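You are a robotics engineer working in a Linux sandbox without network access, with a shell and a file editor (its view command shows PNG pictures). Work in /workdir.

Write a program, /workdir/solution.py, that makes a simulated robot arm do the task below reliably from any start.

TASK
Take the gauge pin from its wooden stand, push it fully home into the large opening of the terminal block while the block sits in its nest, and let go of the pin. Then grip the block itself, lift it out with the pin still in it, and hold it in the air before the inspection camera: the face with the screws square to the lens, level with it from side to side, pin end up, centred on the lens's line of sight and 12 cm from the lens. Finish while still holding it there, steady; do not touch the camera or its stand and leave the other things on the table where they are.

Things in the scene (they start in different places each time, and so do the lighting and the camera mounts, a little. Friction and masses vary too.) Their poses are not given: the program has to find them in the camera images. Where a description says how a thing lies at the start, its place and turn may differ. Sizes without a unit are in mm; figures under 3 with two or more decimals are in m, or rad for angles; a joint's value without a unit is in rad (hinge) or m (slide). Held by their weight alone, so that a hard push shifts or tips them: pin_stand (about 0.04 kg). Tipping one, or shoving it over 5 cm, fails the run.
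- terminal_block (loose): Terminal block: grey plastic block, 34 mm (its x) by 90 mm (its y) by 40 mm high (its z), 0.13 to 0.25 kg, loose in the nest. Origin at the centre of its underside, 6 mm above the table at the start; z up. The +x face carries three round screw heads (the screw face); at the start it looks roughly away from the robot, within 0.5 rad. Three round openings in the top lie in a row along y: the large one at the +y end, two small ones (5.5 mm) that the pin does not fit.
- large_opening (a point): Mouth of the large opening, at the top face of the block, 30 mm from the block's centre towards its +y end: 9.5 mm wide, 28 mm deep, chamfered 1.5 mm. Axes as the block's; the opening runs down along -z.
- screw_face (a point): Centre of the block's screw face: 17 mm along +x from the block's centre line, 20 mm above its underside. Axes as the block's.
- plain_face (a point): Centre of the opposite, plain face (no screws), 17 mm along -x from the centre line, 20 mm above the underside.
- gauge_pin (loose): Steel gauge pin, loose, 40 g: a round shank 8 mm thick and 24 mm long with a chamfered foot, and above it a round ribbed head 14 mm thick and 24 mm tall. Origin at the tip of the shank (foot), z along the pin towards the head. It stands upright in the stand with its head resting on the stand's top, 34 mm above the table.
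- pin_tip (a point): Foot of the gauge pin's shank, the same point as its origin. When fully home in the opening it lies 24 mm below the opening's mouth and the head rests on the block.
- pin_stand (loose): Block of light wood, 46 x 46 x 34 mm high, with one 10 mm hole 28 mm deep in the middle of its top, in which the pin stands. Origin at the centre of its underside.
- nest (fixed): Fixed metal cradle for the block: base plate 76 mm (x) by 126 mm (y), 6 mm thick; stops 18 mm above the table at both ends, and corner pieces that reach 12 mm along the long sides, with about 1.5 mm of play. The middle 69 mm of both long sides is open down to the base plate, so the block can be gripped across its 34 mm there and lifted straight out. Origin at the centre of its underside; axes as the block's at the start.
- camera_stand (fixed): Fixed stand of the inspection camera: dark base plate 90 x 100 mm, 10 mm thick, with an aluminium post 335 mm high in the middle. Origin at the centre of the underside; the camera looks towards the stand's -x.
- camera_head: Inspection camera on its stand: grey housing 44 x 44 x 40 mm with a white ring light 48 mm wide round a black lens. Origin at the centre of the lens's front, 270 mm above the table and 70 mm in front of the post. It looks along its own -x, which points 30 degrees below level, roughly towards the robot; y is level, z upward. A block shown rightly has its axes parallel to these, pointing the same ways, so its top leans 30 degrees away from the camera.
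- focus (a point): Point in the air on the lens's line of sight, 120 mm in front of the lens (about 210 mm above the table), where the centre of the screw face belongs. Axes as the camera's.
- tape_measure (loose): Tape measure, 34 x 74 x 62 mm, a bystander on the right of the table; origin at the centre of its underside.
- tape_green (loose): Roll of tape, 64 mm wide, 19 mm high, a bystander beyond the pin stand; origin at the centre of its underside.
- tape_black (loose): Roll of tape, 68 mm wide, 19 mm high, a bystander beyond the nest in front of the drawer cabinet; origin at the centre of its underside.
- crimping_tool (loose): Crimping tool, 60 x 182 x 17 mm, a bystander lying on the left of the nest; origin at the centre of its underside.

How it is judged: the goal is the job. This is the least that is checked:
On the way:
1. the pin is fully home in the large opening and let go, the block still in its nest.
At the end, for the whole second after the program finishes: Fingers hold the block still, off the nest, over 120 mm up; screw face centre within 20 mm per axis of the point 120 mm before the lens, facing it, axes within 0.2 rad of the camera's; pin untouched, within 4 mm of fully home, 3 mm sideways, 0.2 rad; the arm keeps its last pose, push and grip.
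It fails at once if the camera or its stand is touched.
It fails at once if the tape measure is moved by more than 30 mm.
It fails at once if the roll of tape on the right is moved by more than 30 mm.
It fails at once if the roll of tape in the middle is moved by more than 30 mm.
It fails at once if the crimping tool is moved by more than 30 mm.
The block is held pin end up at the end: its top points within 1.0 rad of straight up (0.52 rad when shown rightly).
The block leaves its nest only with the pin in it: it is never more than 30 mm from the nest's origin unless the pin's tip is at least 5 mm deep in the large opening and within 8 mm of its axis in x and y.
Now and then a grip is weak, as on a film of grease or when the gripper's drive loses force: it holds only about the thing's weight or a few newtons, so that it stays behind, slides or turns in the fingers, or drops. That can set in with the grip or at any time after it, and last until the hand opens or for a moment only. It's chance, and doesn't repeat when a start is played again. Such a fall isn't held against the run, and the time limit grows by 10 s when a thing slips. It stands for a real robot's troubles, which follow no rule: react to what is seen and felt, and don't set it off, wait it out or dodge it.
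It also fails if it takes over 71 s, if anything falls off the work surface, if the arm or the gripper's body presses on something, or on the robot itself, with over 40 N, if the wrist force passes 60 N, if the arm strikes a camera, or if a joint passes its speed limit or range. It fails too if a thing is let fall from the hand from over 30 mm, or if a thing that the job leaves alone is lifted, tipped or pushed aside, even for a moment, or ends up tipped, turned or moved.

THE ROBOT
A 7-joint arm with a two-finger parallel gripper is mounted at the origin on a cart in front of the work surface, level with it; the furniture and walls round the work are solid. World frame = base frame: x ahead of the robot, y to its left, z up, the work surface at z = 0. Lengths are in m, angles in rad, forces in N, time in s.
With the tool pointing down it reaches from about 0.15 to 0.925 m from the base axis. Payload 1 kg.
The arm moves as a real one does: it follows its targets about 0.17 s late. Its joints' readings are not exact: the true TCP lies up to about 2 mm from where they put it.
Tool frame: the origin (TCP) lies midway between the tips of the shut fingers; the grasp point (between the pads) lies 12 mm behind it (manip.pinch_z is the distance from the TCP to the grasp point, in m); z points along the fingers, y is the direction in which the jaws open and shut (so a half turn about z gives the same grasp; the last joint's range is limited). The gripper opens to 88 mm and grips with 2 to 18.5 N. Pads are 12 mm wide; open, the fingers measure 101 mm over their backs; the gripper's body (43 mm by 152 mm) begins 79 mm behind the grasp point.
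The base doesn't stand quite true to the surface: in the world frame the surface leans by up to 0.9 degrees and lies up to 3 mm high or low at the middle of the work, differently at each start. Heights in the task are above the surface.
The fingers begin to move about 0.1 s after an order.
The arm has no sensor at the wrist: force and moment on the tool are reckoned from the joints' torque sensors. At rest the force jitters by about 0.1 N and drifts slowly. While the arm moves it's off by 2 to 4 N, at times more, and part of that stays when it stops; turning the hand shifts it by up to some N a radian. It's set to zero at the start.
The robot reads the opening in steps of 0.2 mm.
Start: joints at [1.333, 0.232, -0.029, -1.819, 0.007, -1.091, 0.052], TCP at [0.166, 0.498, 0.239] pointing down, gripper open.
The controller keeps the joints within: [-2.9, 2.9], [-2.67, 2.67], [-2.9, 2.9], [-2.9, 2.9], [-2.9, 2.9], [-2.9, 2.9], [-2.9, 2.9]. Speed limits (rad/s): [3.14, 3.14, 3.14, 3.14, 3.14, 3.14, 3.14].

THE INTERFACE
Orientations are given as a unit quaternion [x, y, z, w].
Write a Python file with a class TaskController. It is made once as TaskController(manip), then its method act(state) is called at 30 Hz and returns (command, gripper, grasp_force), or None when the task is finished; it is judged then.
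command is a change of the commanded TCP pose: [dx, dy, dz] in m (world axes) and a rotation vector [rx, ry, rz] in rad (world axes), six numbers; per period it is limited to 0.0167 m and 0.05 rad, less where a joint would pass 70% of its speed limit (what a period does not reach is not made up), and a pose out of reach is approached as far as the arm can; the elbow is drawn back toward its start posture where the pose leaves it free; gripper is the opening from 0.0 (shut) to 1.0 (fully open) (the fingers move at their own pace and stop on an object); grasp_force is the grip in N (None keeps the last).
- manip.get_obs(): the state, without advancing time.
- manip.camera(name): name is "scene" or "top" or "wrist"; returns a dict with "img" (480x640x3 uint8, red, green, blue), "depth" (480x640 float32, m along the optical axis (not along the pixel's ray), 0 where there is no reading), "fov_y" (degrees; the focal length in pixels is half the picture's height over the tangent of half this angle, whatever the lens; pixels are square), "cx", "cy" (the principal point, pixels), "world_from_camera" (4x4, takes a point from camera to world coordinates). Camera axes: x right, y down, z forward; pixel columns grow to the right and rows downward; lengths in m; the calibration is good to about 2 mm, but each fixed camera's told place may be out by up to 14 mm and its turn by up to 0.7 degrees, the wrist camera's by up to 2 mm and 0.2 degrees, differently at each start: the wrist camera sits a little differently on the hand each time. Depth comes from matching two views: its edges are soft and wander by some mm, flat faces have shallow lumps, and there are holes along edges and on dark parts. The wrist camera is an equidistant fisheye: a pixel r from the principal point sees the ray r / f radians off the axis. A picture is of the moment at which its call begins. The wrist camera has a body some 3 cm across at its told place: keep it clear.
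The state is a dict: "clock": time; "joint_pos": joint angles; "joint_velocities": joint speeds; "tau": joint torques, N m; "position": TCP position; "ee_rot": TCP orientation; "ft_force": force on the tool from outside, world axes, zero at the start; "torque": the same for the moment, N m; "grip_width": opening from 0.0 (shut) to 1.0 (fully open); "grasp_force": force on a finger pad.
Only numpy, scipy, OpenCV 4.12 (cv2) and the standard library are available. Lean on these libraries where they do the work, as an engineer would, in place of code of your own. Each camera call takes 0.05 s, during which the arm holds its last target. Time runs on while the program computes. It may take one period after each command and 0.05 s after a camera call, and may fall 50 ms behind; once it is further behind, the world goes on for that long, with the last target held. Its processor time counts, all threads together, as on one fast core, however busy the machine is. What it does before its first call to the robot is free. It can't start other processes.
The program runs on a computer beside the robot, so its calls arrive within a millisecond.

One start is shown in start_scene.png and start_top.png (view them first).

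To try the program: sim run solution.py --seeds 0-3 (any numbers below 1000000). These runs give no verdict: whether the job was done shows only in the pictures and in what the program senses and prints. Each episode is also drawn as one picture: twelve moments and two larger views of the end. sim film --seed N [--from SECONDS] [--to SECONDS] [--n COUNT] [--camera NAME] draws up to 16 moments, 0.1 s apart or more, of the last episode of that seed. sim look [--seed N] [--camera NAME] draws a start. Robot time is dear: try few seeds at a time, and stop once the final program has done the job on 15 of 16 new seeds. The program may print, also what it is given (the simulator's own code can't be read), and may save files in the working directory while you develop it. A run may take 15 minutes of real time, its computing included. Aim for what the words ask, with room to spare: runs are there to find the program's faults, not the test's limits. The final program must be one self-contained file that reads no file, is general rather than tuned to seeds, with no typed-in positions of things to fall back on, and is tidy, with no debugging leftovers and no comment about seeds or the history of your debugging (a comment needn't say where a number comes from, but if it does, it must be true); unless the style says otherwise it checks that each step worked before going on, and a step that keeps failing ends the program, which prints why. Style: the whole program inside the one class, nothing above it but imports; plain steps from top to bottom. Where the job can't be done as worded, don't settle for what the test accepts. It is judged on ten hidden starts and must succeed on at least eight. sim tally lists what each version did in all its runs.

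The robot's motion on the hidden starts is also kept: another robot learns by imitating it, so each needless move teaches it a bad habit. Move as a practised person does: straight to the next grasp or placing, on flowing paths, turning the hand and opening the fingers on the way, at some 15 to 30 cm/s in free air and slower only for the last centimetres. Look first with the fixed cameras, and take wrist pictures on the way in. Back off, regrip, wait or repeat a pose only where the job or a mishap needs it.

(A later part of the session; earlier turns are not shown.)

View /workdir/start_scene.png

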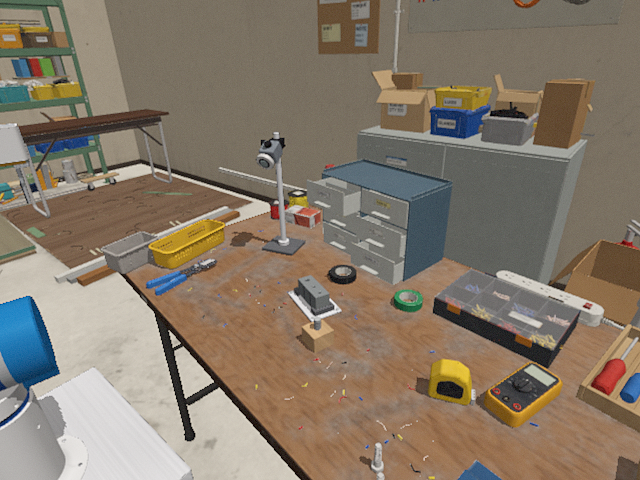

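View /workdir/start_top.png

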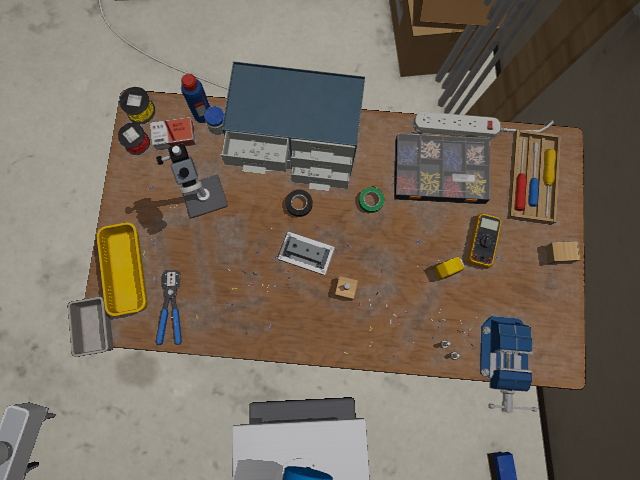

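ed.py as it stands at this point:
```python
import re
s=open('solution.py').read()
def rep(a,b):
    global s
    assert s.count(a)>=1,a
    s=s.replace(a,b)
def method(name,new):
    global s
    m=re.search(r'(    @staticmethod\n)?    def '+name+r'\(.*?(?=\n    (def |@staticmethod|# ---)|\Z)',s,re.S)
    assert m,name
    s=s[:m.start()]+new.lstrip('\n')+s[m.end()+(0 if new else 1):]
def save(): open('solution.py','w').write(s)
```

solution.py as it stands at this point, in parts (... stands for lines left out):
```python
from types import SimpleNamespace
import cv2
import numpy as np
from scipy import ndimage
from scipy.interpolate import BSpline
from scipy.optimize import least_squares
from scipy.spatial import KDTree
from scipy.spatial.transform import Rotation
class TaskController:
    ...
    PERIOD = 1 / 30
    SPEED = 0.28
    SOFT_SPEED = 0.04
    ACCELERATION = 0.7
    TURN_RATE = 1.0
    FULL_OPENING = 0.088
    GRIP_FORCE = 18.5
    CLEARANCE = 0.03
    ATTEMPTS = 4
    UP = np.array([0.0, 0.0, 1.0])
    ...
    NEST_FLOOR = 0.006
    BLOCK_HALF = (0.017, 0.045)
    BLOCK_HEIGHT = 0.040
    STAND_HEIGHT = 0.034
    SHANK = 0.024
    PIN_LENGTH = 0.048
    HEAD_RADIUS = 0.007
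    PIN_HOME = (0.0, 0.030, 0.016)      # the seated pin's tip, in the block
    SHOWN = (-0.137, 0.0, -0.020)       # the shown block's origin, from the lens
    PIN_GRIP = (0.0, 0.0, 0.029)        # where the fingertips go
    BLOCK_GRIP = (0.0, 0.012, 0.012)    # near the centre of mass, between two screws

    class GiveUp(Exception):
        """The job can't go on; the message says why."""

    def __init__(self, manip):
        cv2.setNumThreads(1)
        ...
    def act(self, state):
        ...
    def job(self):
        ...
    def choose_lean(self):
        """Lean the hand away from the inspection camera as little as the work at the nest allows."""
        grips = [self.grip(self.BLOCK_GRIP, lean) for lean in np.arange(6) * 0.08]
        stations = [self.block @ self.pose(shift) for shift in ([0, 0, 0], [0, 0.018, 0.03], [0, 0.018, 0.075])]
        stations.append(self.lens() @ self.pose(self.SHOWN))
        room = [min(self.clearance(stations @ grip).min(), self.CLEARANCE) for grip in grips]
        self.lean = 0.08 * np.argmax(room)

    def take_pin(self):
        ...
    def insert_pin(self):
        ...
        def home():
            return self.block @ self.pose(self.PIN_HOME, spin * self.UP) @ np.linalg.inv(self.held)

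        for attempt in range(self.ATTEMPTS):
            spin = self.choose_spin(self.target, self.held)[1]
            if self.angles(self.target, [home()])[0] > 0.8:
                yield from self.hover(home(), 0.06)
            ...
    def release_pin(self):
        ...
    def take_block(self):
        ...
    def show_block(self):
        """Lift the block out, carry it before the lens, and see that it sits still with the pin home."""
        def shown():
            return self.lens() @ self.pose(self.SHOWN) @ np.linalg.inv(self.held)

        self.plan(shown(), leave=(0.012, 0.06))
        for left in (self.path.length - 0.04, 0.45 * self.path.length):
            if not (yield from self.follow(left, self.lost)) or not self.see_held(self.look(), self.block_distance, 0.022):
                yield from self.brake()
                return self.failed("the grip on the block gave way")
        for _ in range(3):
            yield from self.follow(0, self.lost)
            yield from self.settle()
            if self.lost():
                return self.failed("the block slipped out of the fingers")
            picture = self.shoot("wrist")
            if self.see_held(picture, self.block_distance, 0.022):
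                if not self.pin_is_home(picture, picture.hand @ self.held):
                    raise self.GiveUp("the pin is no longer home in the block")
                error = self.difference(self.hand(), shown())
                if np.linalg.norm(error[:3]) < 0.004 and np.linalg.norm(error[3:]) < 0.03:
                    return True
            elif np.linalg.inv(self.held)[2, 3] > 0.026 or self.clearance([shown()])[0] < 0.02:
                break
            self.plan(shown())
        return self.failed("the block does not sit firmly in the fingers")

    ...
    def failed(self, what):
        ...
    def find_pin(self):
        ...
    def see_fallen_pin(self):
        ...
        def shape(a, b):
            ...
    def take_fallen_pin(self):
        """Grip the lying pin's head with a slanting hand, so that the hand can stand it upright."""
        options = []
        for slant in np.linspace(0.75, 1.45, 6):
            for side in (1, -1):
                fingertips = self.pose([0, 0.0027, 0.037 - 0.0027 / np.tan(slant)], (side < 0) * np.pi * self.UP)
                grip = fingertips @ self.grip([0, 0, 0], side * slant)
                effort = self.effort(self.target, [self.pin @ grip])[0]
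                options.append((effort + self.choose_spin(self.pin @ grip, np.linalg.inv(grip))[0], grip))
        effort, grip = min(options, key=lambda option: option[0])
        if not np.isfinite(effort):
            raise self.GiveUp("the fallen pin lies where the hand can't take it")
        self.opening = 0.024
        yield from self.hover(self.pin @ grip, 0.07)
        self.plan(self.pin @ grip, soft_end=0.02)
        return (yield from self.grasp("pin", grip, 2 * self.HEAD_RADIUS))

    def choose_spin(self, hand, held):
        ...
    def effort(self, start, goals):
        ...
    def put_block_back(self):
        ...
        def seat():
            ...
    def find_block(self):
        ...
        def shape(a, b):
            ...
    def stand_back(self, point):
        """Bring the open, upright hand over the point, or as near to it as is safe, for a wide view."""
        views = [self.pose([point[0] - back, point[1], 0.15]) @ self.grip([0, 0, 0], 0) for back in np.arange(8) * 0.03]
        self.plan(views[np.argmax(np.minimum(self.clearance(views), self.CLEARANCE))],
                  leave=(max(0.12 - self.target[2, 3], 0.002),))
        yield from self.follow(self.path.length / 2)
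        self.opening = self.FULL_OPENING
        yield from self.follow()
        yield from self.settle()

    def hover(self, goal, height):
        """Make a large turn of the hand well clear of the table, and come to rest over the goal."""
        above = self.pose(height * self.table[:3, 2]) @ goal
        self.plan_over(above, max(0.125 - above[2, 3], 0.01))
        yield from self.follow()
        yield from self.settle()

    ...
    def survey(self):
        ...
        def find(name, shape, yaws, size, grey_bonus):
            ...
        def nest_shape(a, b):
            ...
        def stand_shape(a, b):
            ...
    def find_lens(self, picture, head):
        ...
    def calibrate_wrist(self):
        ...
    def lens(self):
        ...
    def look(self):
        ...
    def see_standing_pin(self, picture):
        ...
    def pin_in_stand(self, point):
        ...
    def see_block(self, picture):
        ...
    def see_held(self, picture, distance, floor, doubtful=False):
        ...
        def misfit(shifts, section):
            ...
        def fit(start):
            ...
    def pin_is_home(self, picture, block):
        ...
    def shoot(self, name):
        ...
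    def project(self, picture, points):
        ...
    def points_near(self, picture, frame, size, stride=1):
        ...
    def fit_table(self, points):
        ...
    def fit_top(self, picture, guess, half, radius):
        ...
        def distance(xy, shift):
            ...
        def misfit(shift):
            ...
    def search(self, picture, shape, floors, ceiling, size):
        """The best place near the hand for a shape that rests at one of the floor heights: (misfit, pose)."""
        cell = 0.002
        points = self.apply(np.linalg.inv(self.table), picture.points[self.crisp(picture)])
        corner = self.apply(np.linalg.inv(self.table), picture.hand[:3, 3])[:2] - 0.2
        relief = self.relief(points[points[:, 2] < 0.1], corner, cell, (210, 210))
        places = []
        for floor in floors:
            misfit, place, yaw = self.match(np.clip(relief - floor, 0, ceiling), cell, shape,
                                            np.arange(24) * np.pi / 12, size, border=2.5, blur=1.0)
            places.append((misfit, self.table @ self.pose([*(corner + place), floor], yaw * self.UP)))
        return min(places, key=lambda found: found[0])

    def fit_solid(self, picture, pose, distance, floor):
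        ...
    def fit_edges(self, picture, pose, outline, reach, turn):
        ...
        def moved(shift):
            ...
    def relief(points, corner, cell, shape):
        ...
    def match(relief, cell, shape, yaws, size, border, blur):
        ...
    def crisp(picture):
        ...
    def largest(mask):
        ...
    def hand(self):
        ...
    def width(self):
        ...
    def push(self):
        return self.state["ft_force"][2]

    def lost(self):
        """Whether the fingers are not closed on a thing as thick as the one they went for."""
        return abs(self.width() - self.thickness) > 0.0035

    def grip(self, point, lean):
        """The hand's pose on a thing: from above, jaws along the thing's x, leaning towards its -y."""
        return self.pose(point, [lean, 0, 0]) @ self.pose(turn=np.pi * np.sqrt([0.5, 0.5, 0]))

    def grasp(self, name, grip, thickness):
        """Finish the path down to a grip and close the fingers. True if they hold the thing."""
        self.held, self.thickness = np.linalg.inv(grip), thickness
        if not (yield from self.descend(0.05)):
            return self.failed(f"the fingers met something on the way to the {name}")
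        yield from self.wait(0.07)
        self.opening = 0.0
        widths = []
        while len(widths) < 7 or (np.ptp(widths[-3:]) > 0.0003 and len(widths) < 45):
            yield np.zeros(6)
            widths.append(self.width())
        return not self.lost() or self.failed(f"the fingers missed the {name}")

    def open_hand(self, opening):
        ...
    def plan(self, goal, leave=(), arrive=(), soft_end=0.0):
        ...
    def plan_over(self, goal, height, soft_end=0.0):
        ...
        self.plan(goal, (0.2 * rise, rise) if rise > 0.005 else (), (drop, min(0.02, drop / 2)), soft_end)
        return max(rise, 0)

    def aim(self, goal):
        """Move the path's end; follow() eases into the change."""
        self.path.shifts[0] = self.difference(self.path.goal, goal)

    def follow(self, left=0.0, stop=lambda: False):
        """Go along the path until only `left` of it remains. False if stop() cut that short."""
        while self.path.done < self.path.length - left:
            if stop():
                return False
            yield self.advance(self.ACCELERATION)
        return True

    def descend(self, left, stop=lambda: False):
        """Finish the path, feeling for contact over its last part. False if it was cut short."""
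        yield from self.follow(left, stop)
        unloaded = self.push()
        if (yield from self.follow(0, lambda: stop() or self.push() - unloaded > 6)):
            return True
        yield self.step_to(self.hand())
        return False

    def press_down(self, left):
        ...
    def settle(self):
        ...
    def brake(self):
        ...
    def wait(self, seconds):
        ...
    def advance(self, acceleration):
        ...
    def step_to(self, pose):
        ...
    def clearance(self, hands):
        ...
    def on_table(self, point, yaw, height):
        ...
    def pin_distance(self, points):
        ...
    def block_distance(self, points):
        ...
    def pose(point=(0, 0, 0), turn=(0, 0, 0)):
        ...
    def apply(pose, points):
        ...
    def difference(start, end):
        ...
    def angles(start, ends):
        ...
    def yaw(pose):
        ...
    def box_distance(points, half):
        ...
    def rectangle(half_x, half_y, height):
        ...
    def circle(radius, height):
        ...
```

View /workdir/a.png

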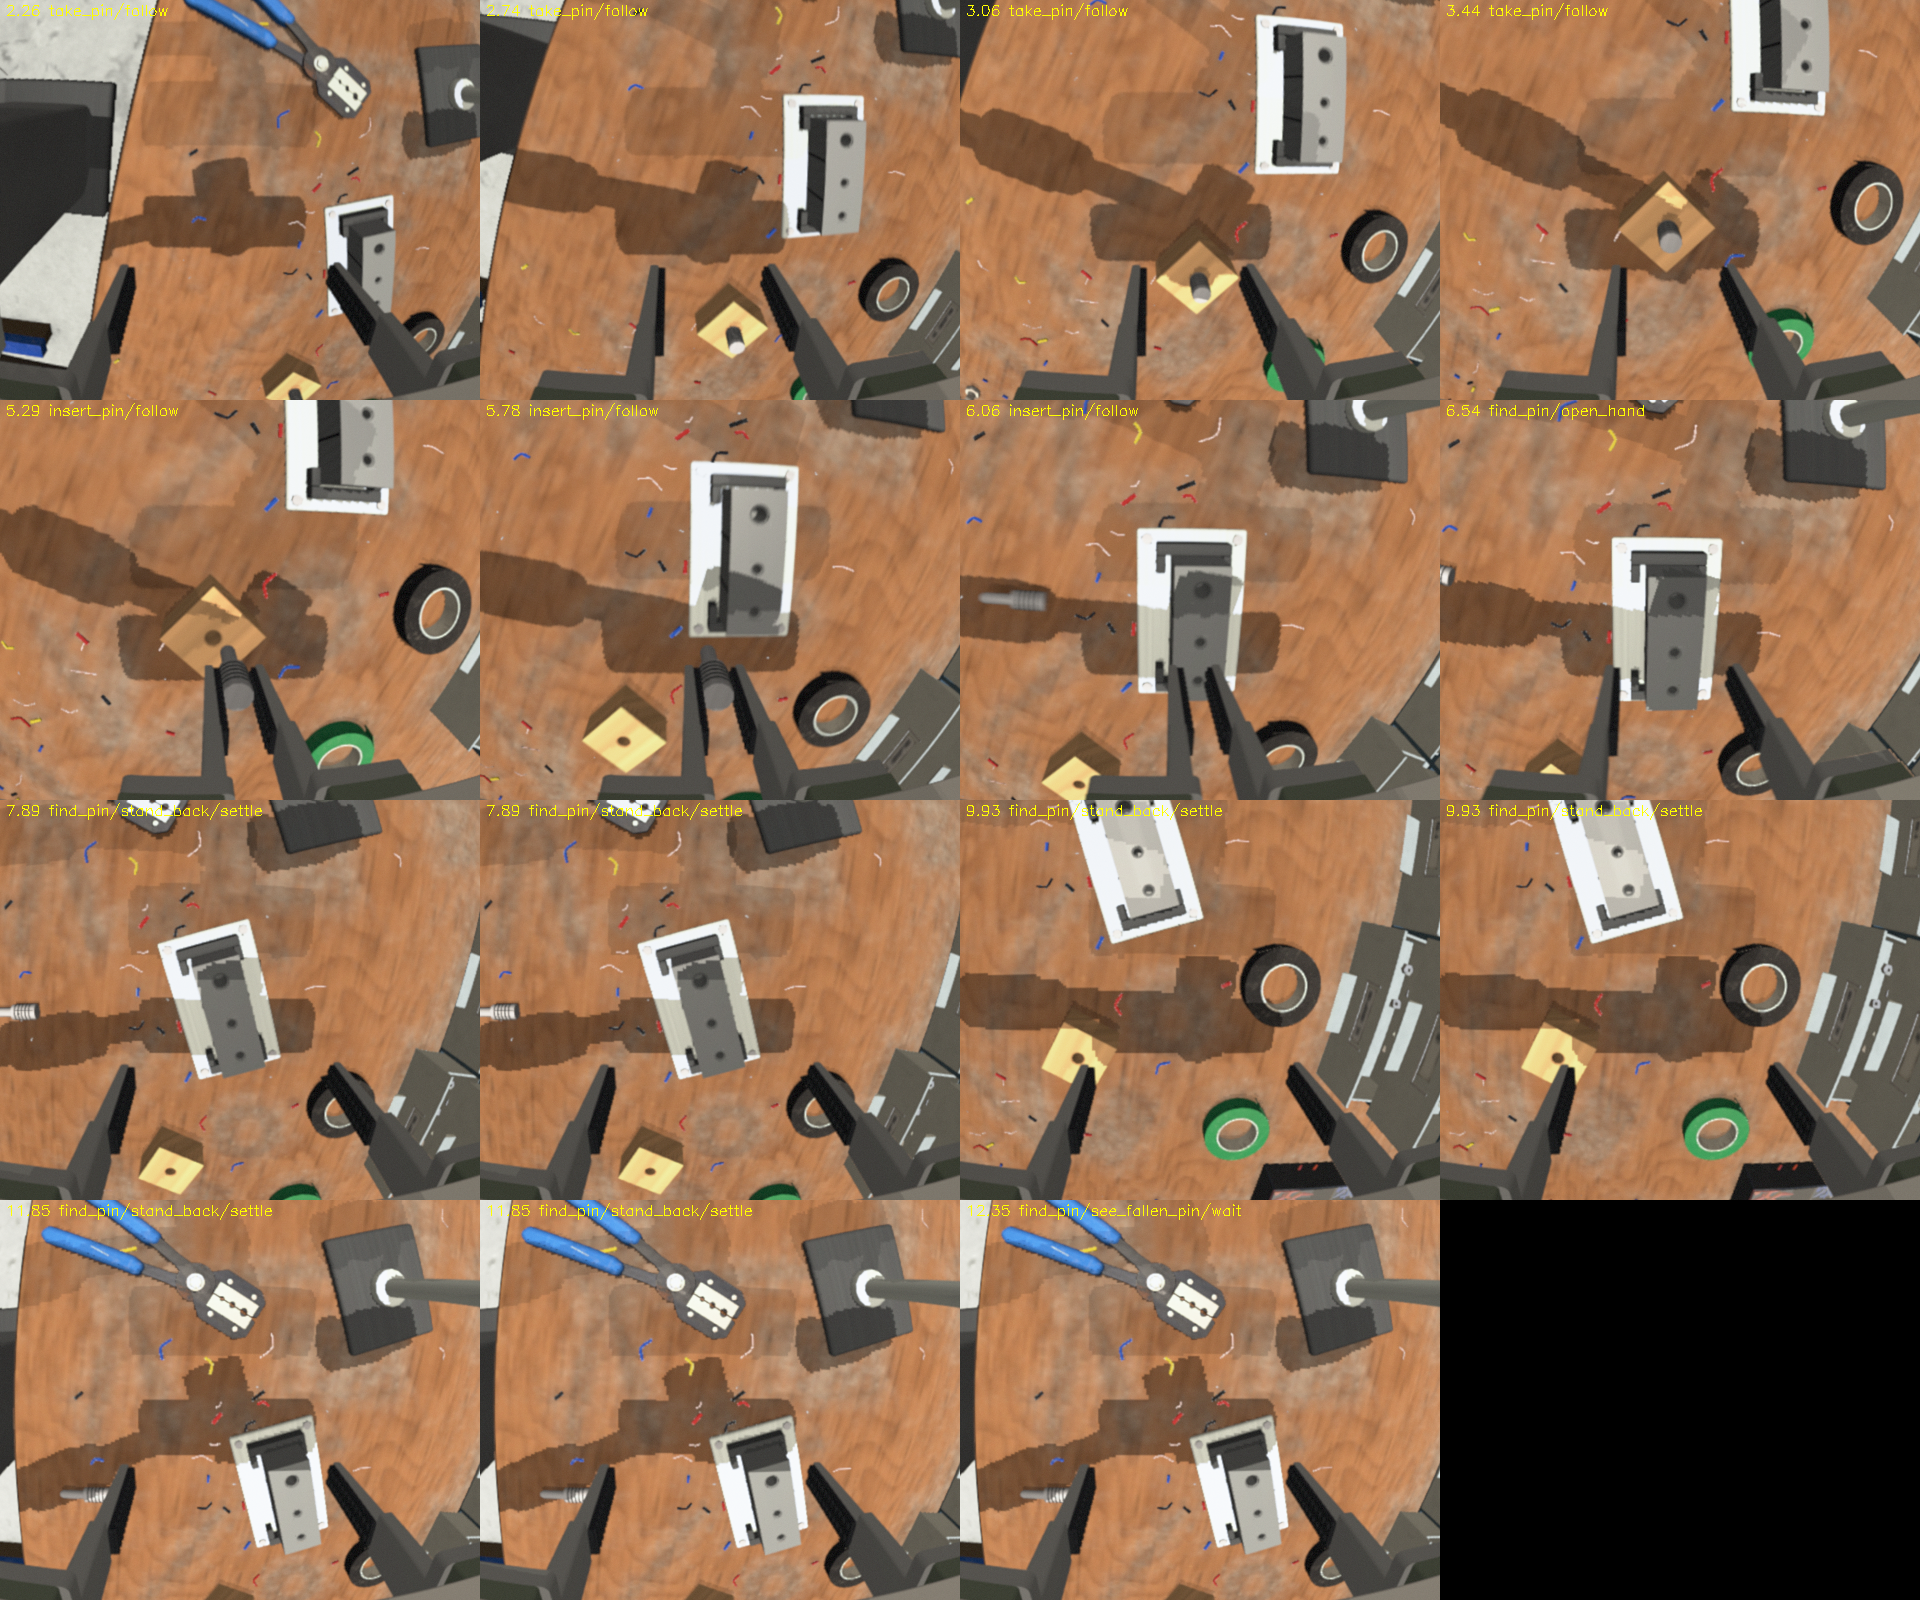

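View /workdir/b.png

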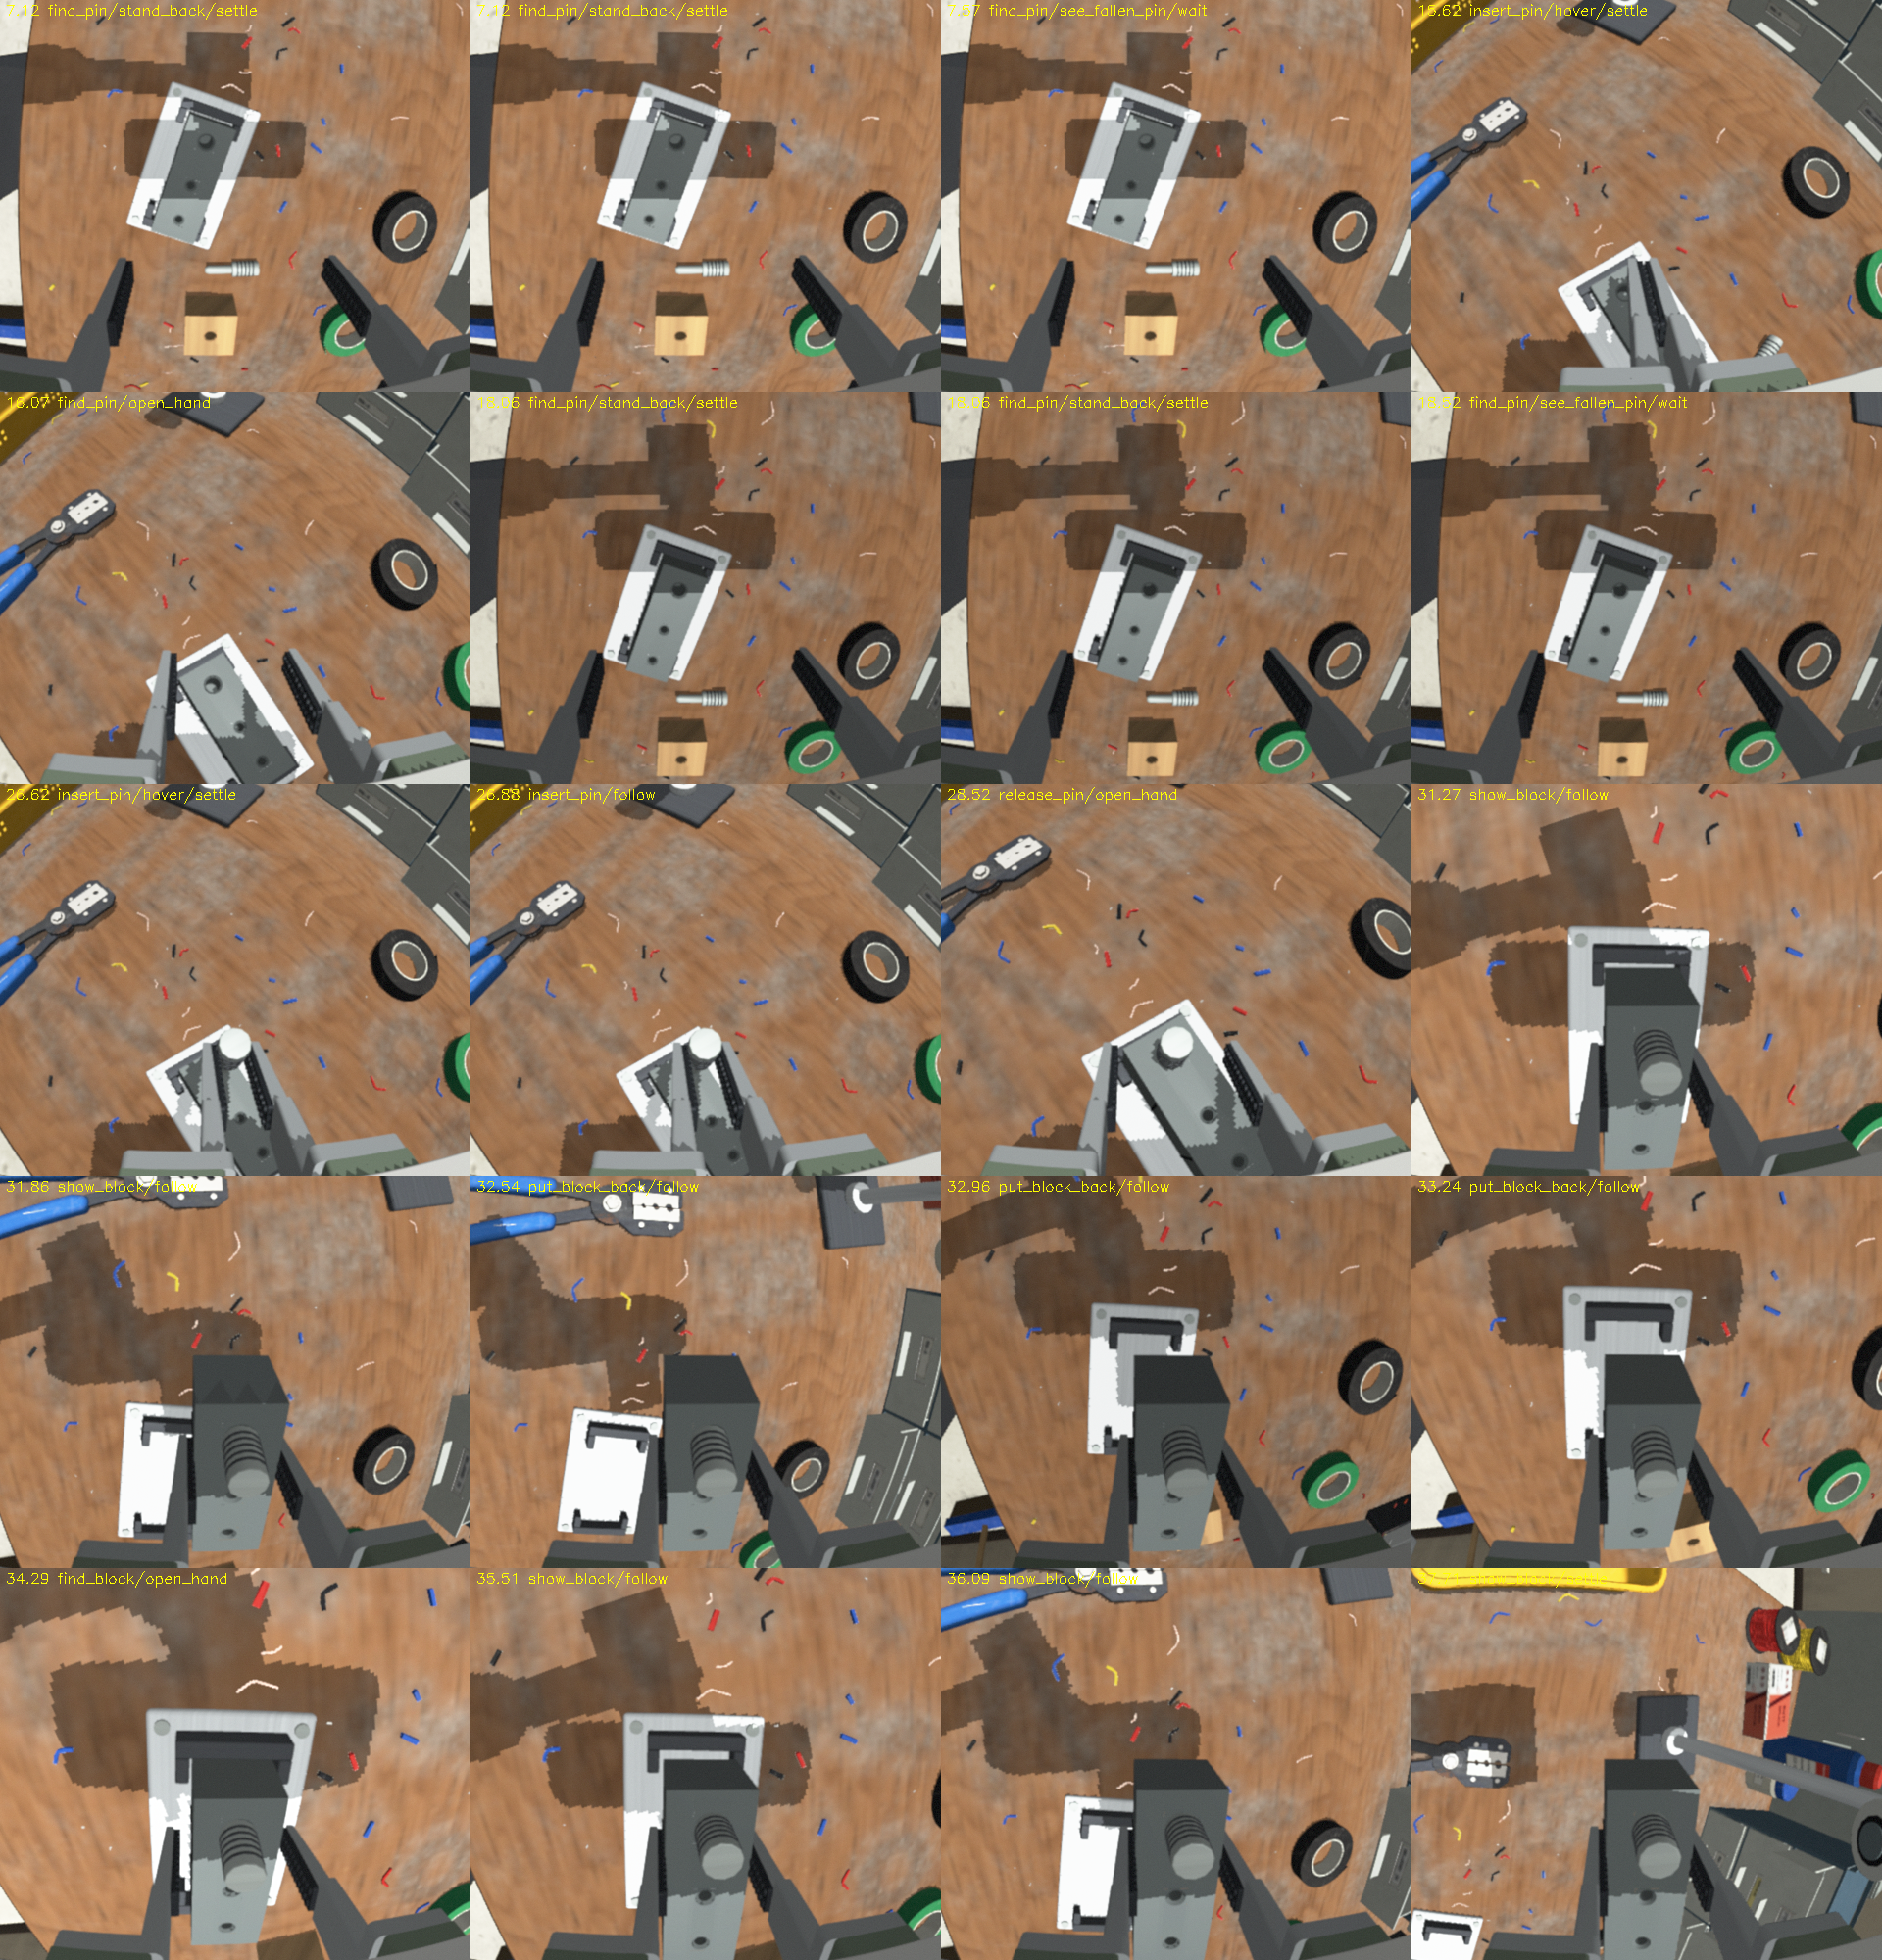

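```bash
cd /workdir; python3 - <<'E'
from ed import *
rep("BLOCK_GRIP = (0.0, 0.012, 0.012)    # near the centre of mass, between two screws","BLOCK_GRIP = (0.0, 0.007, 0.008)    # deep, and in line with the centre of mass of block and pin")
rep("[:2] - 0.2\n","[:2] - [0.28, 0.2]\n");rep("(210, 210)","(280, 210)")
rep("[0, 0.0027, 0.037 - 0.0027 / np.tan(slant)]","[0, 0.0047, 0.036 - 0.0047 / np.tan(slant)]")
rep("        yield from self.wait(0.07)\n","        yield from self.wait(0.07 if self.opening > 0.03 else 0.2)  # the arm arrives before the pads touch\n")
rep('''        return not self.lost() or self.failed(f"the fingers missed the {name}")''','''        return not self.insecure() or self.failed(f"the fingers have no firm hold of the {name}")''')
rep('''    def grip(self''','''    def insecure(self):
        return self.lost() or self.state["grasp_force"] < self.GRIP_FORCE / 2

    def grip(self''')
rep("self.push() - unloaded > 6","self.push() - unloaded > 8")
rep("yield from self.hover(home(), 0.06)","yield from self.hover(home(), 0.06, self.lost)")
rep("def hover(self, goal, height):","def hover(self, goal, height, stop=lambda: False):")
rep('''0.01))
        yield from self.follow()
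''','''0.01))
        yield from self.follow(0, stop)
        yield from self.brake()
''')
method('follow','''
    def follow(self, left=0.0, stop=lambda: False):
        """Go along the path until only `left` of it remains. False if stop() cut that short."""
        while not stop():
            if self.path.done >= self.path.length - left:
                return True
            yield self.advance(self.ACCELERATION)
        return False
''')
rep('''            if not (yield from self.follow(left, self.lost)) or not self.see_held(self.look(), self.block_distance, 0.022):
''','''            firm = yield from self.follow(left, self.insecure)
            if not (firm and self.see_held(self.look(), self.block_distance, 0.022)):
''')
rep('''            yield from self.follow(0, self.lost)
            yield from self.settle()
            if self.lost():
                return self.failed("the block slipped out of the fingers")
''','''            yield from self.follow(0, self.insecure)
            yield from self.brake()
            if self.insecure():
                break
            yield from self.settle()
''')
rep("if np.linalg.norm(error[:3]) < 0.004 and np.linalg.norm(error[3:]) < 0.03:","if np.linalg.norm(error[:3]) < 0.004 and np.linalg.norm(error[3:]) < 0.03 and not self.insecure():")
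rep("np.linalg.inv(self.held)[2, 3] > 0.026","np.linalg.inv(self.held)[2, 3] > 0.022")
rep("[0, 0.018, 0.03], [0, 0.018, 0.075]","[0, 0.023, 0.035], [0, 0.023, 0.08]")
save()
E
(cat solution.py devtail.py faulttail.py; echo "PHASE='show_block';LO=.0;HI=.95;DUR=.2;GAP=2.5;SALT=0") > devf.py; sim run devf.py --seeds 16-21
```

```text
seed 16: ran (14.17 s, 0.59 s of it while the program computed)
  peaks (forces smoothed over 0.04 s; joint_speed as a share of its limit): {'wrist_N': 4.45, 'joint_speed': 0.38}
  printed:
    DROP at 9.39 share 0.64 [0.5454 0.1216 0.1193]
    9.7 s: the block does not sit firmly in the fingers
    Stopped: the fallen block is not upright with the pin in it.
    KEY 271009 t 12.5 lean 0.0 rooms [(68, 1), (68, 1), (56, 1), (56, 1), (56, 1), (36, 1), (36, 1)]
seed 17: ran (14.87 s, 0.18 s of it while the program computed)
  peaks (forces smoothed over 0.04 s; joint_speed as a share of its limit): {'wrist_N': 3.22, 'joint_speed': 0.4}
  printed:
    DROP at 9.48 share 0.12 [0.5704 0.0119 0.0319]
    9.7 s: the grip on the block gave way
    Done: the block is held before the lens with the pin home.
    KEY 287268 t 13.4167 lean 0.0 rooms [(68, 1), (52, 1), (57, 1), (53, 1), (57, 1), (57, 1), (53, 1)]
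seed 18: ran (15.41 s, 0.19 s of it while the program computed)
  peaks (forces smoothed over 0.04 s; joint_speed as a share of its limit): {'wrist_N': 5.16, 'joint_speed': 0.31}
  printed:
    DROP at 9.72 share 0.15 [0.5441 0.1047 0.0255]
    10.0 s: the grip on the block gave way
    Done: the block is held before the lens with the pin home.
    KEY 254422 t 13.9583 lean 0.0 rooms [(68, 1), (49, 1), (56, 1), (56, 1), (56, 1), (56, 1), (56, 1)]
seed 19: ran (15.6 s, 0.18 s of it while the program computed)
  peaks (forces smoothed over 0.04 s; joint_speed as a share of its limit): {'wrist_N': 16.91, 'joint_speed': 0.43}
  printed:
    DROP at 9.65 share 0.15 [ 0.5443 -0.0344  0.029 ]
    9.9 s: the grip on the block gave way
    Done: the block is held before the lens with the pin home.
    KEY 272467 t 14.15 lean 0.0 rooms [(68, 1), (68, 1), (56, 1), (56, 1), (56, 1), (56, 1), (56, 1)]
seed 20: ran (18.46 s, 0.39 s of it while the program computed)
  peaks (forces smoothed over 0.04 s; joint_speed as a share of its limit): {'wrist_N': 15.48, 'joint_speed': 0.58}
  printed:
    8.8 s: the grip on the block gave way
    DROP at 11.09 share 0.65 [0.4834 0.0543 0.1246]
    11.4 s: the block does not sit firmly in the fingers
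    Done: the block is held before the lens with the pin home.
    KEY 293041 t 17.0083 lean 0.0 rooms [(68, 1), (68, 1), (56, 1), (56, 1), (56, 1), (55, 1), (56, 1), (56, 1), (53, 1), (35, 1), (56, 1)]
seed 21: ran (14.57 s, 0.55 s of it while the program computed)
  peaks (forces smoothed over 0.04 s; joint_speed as a share of its limit): {'wrist_N': 7.55, 'joint_speed': 0.44}
  printed:
    DROP at 9.79 share 0.69 [0.4391 0.1792 0.1299]
    10.1 s: the block does not sit firmly in the fingers
    Stopped: the fallen block is not upright with the pin in it.
    KEY 318344 t 12.925 lean 0.0 rooms [(68, 1), (68, 1), (56, 1), (56, 1), (56, 1), (38, 1), (38, 1)]
seed 16 drawn, picture: /workdir/pics/film_35_16.png
seed 17 drawn, picture: /workdir/pics/film_35_17.png
seed 18 drawn, picture: /workdir/pics/film_35_18.png
seed 19 drawn, picture: /workdir/pics/film_35_19.png
seed 20 drawn, picture: /workdir/pics/film_35_20.png
seed 21 drawn, picture: /workdir/pics/film_35_21.png
6 run
```

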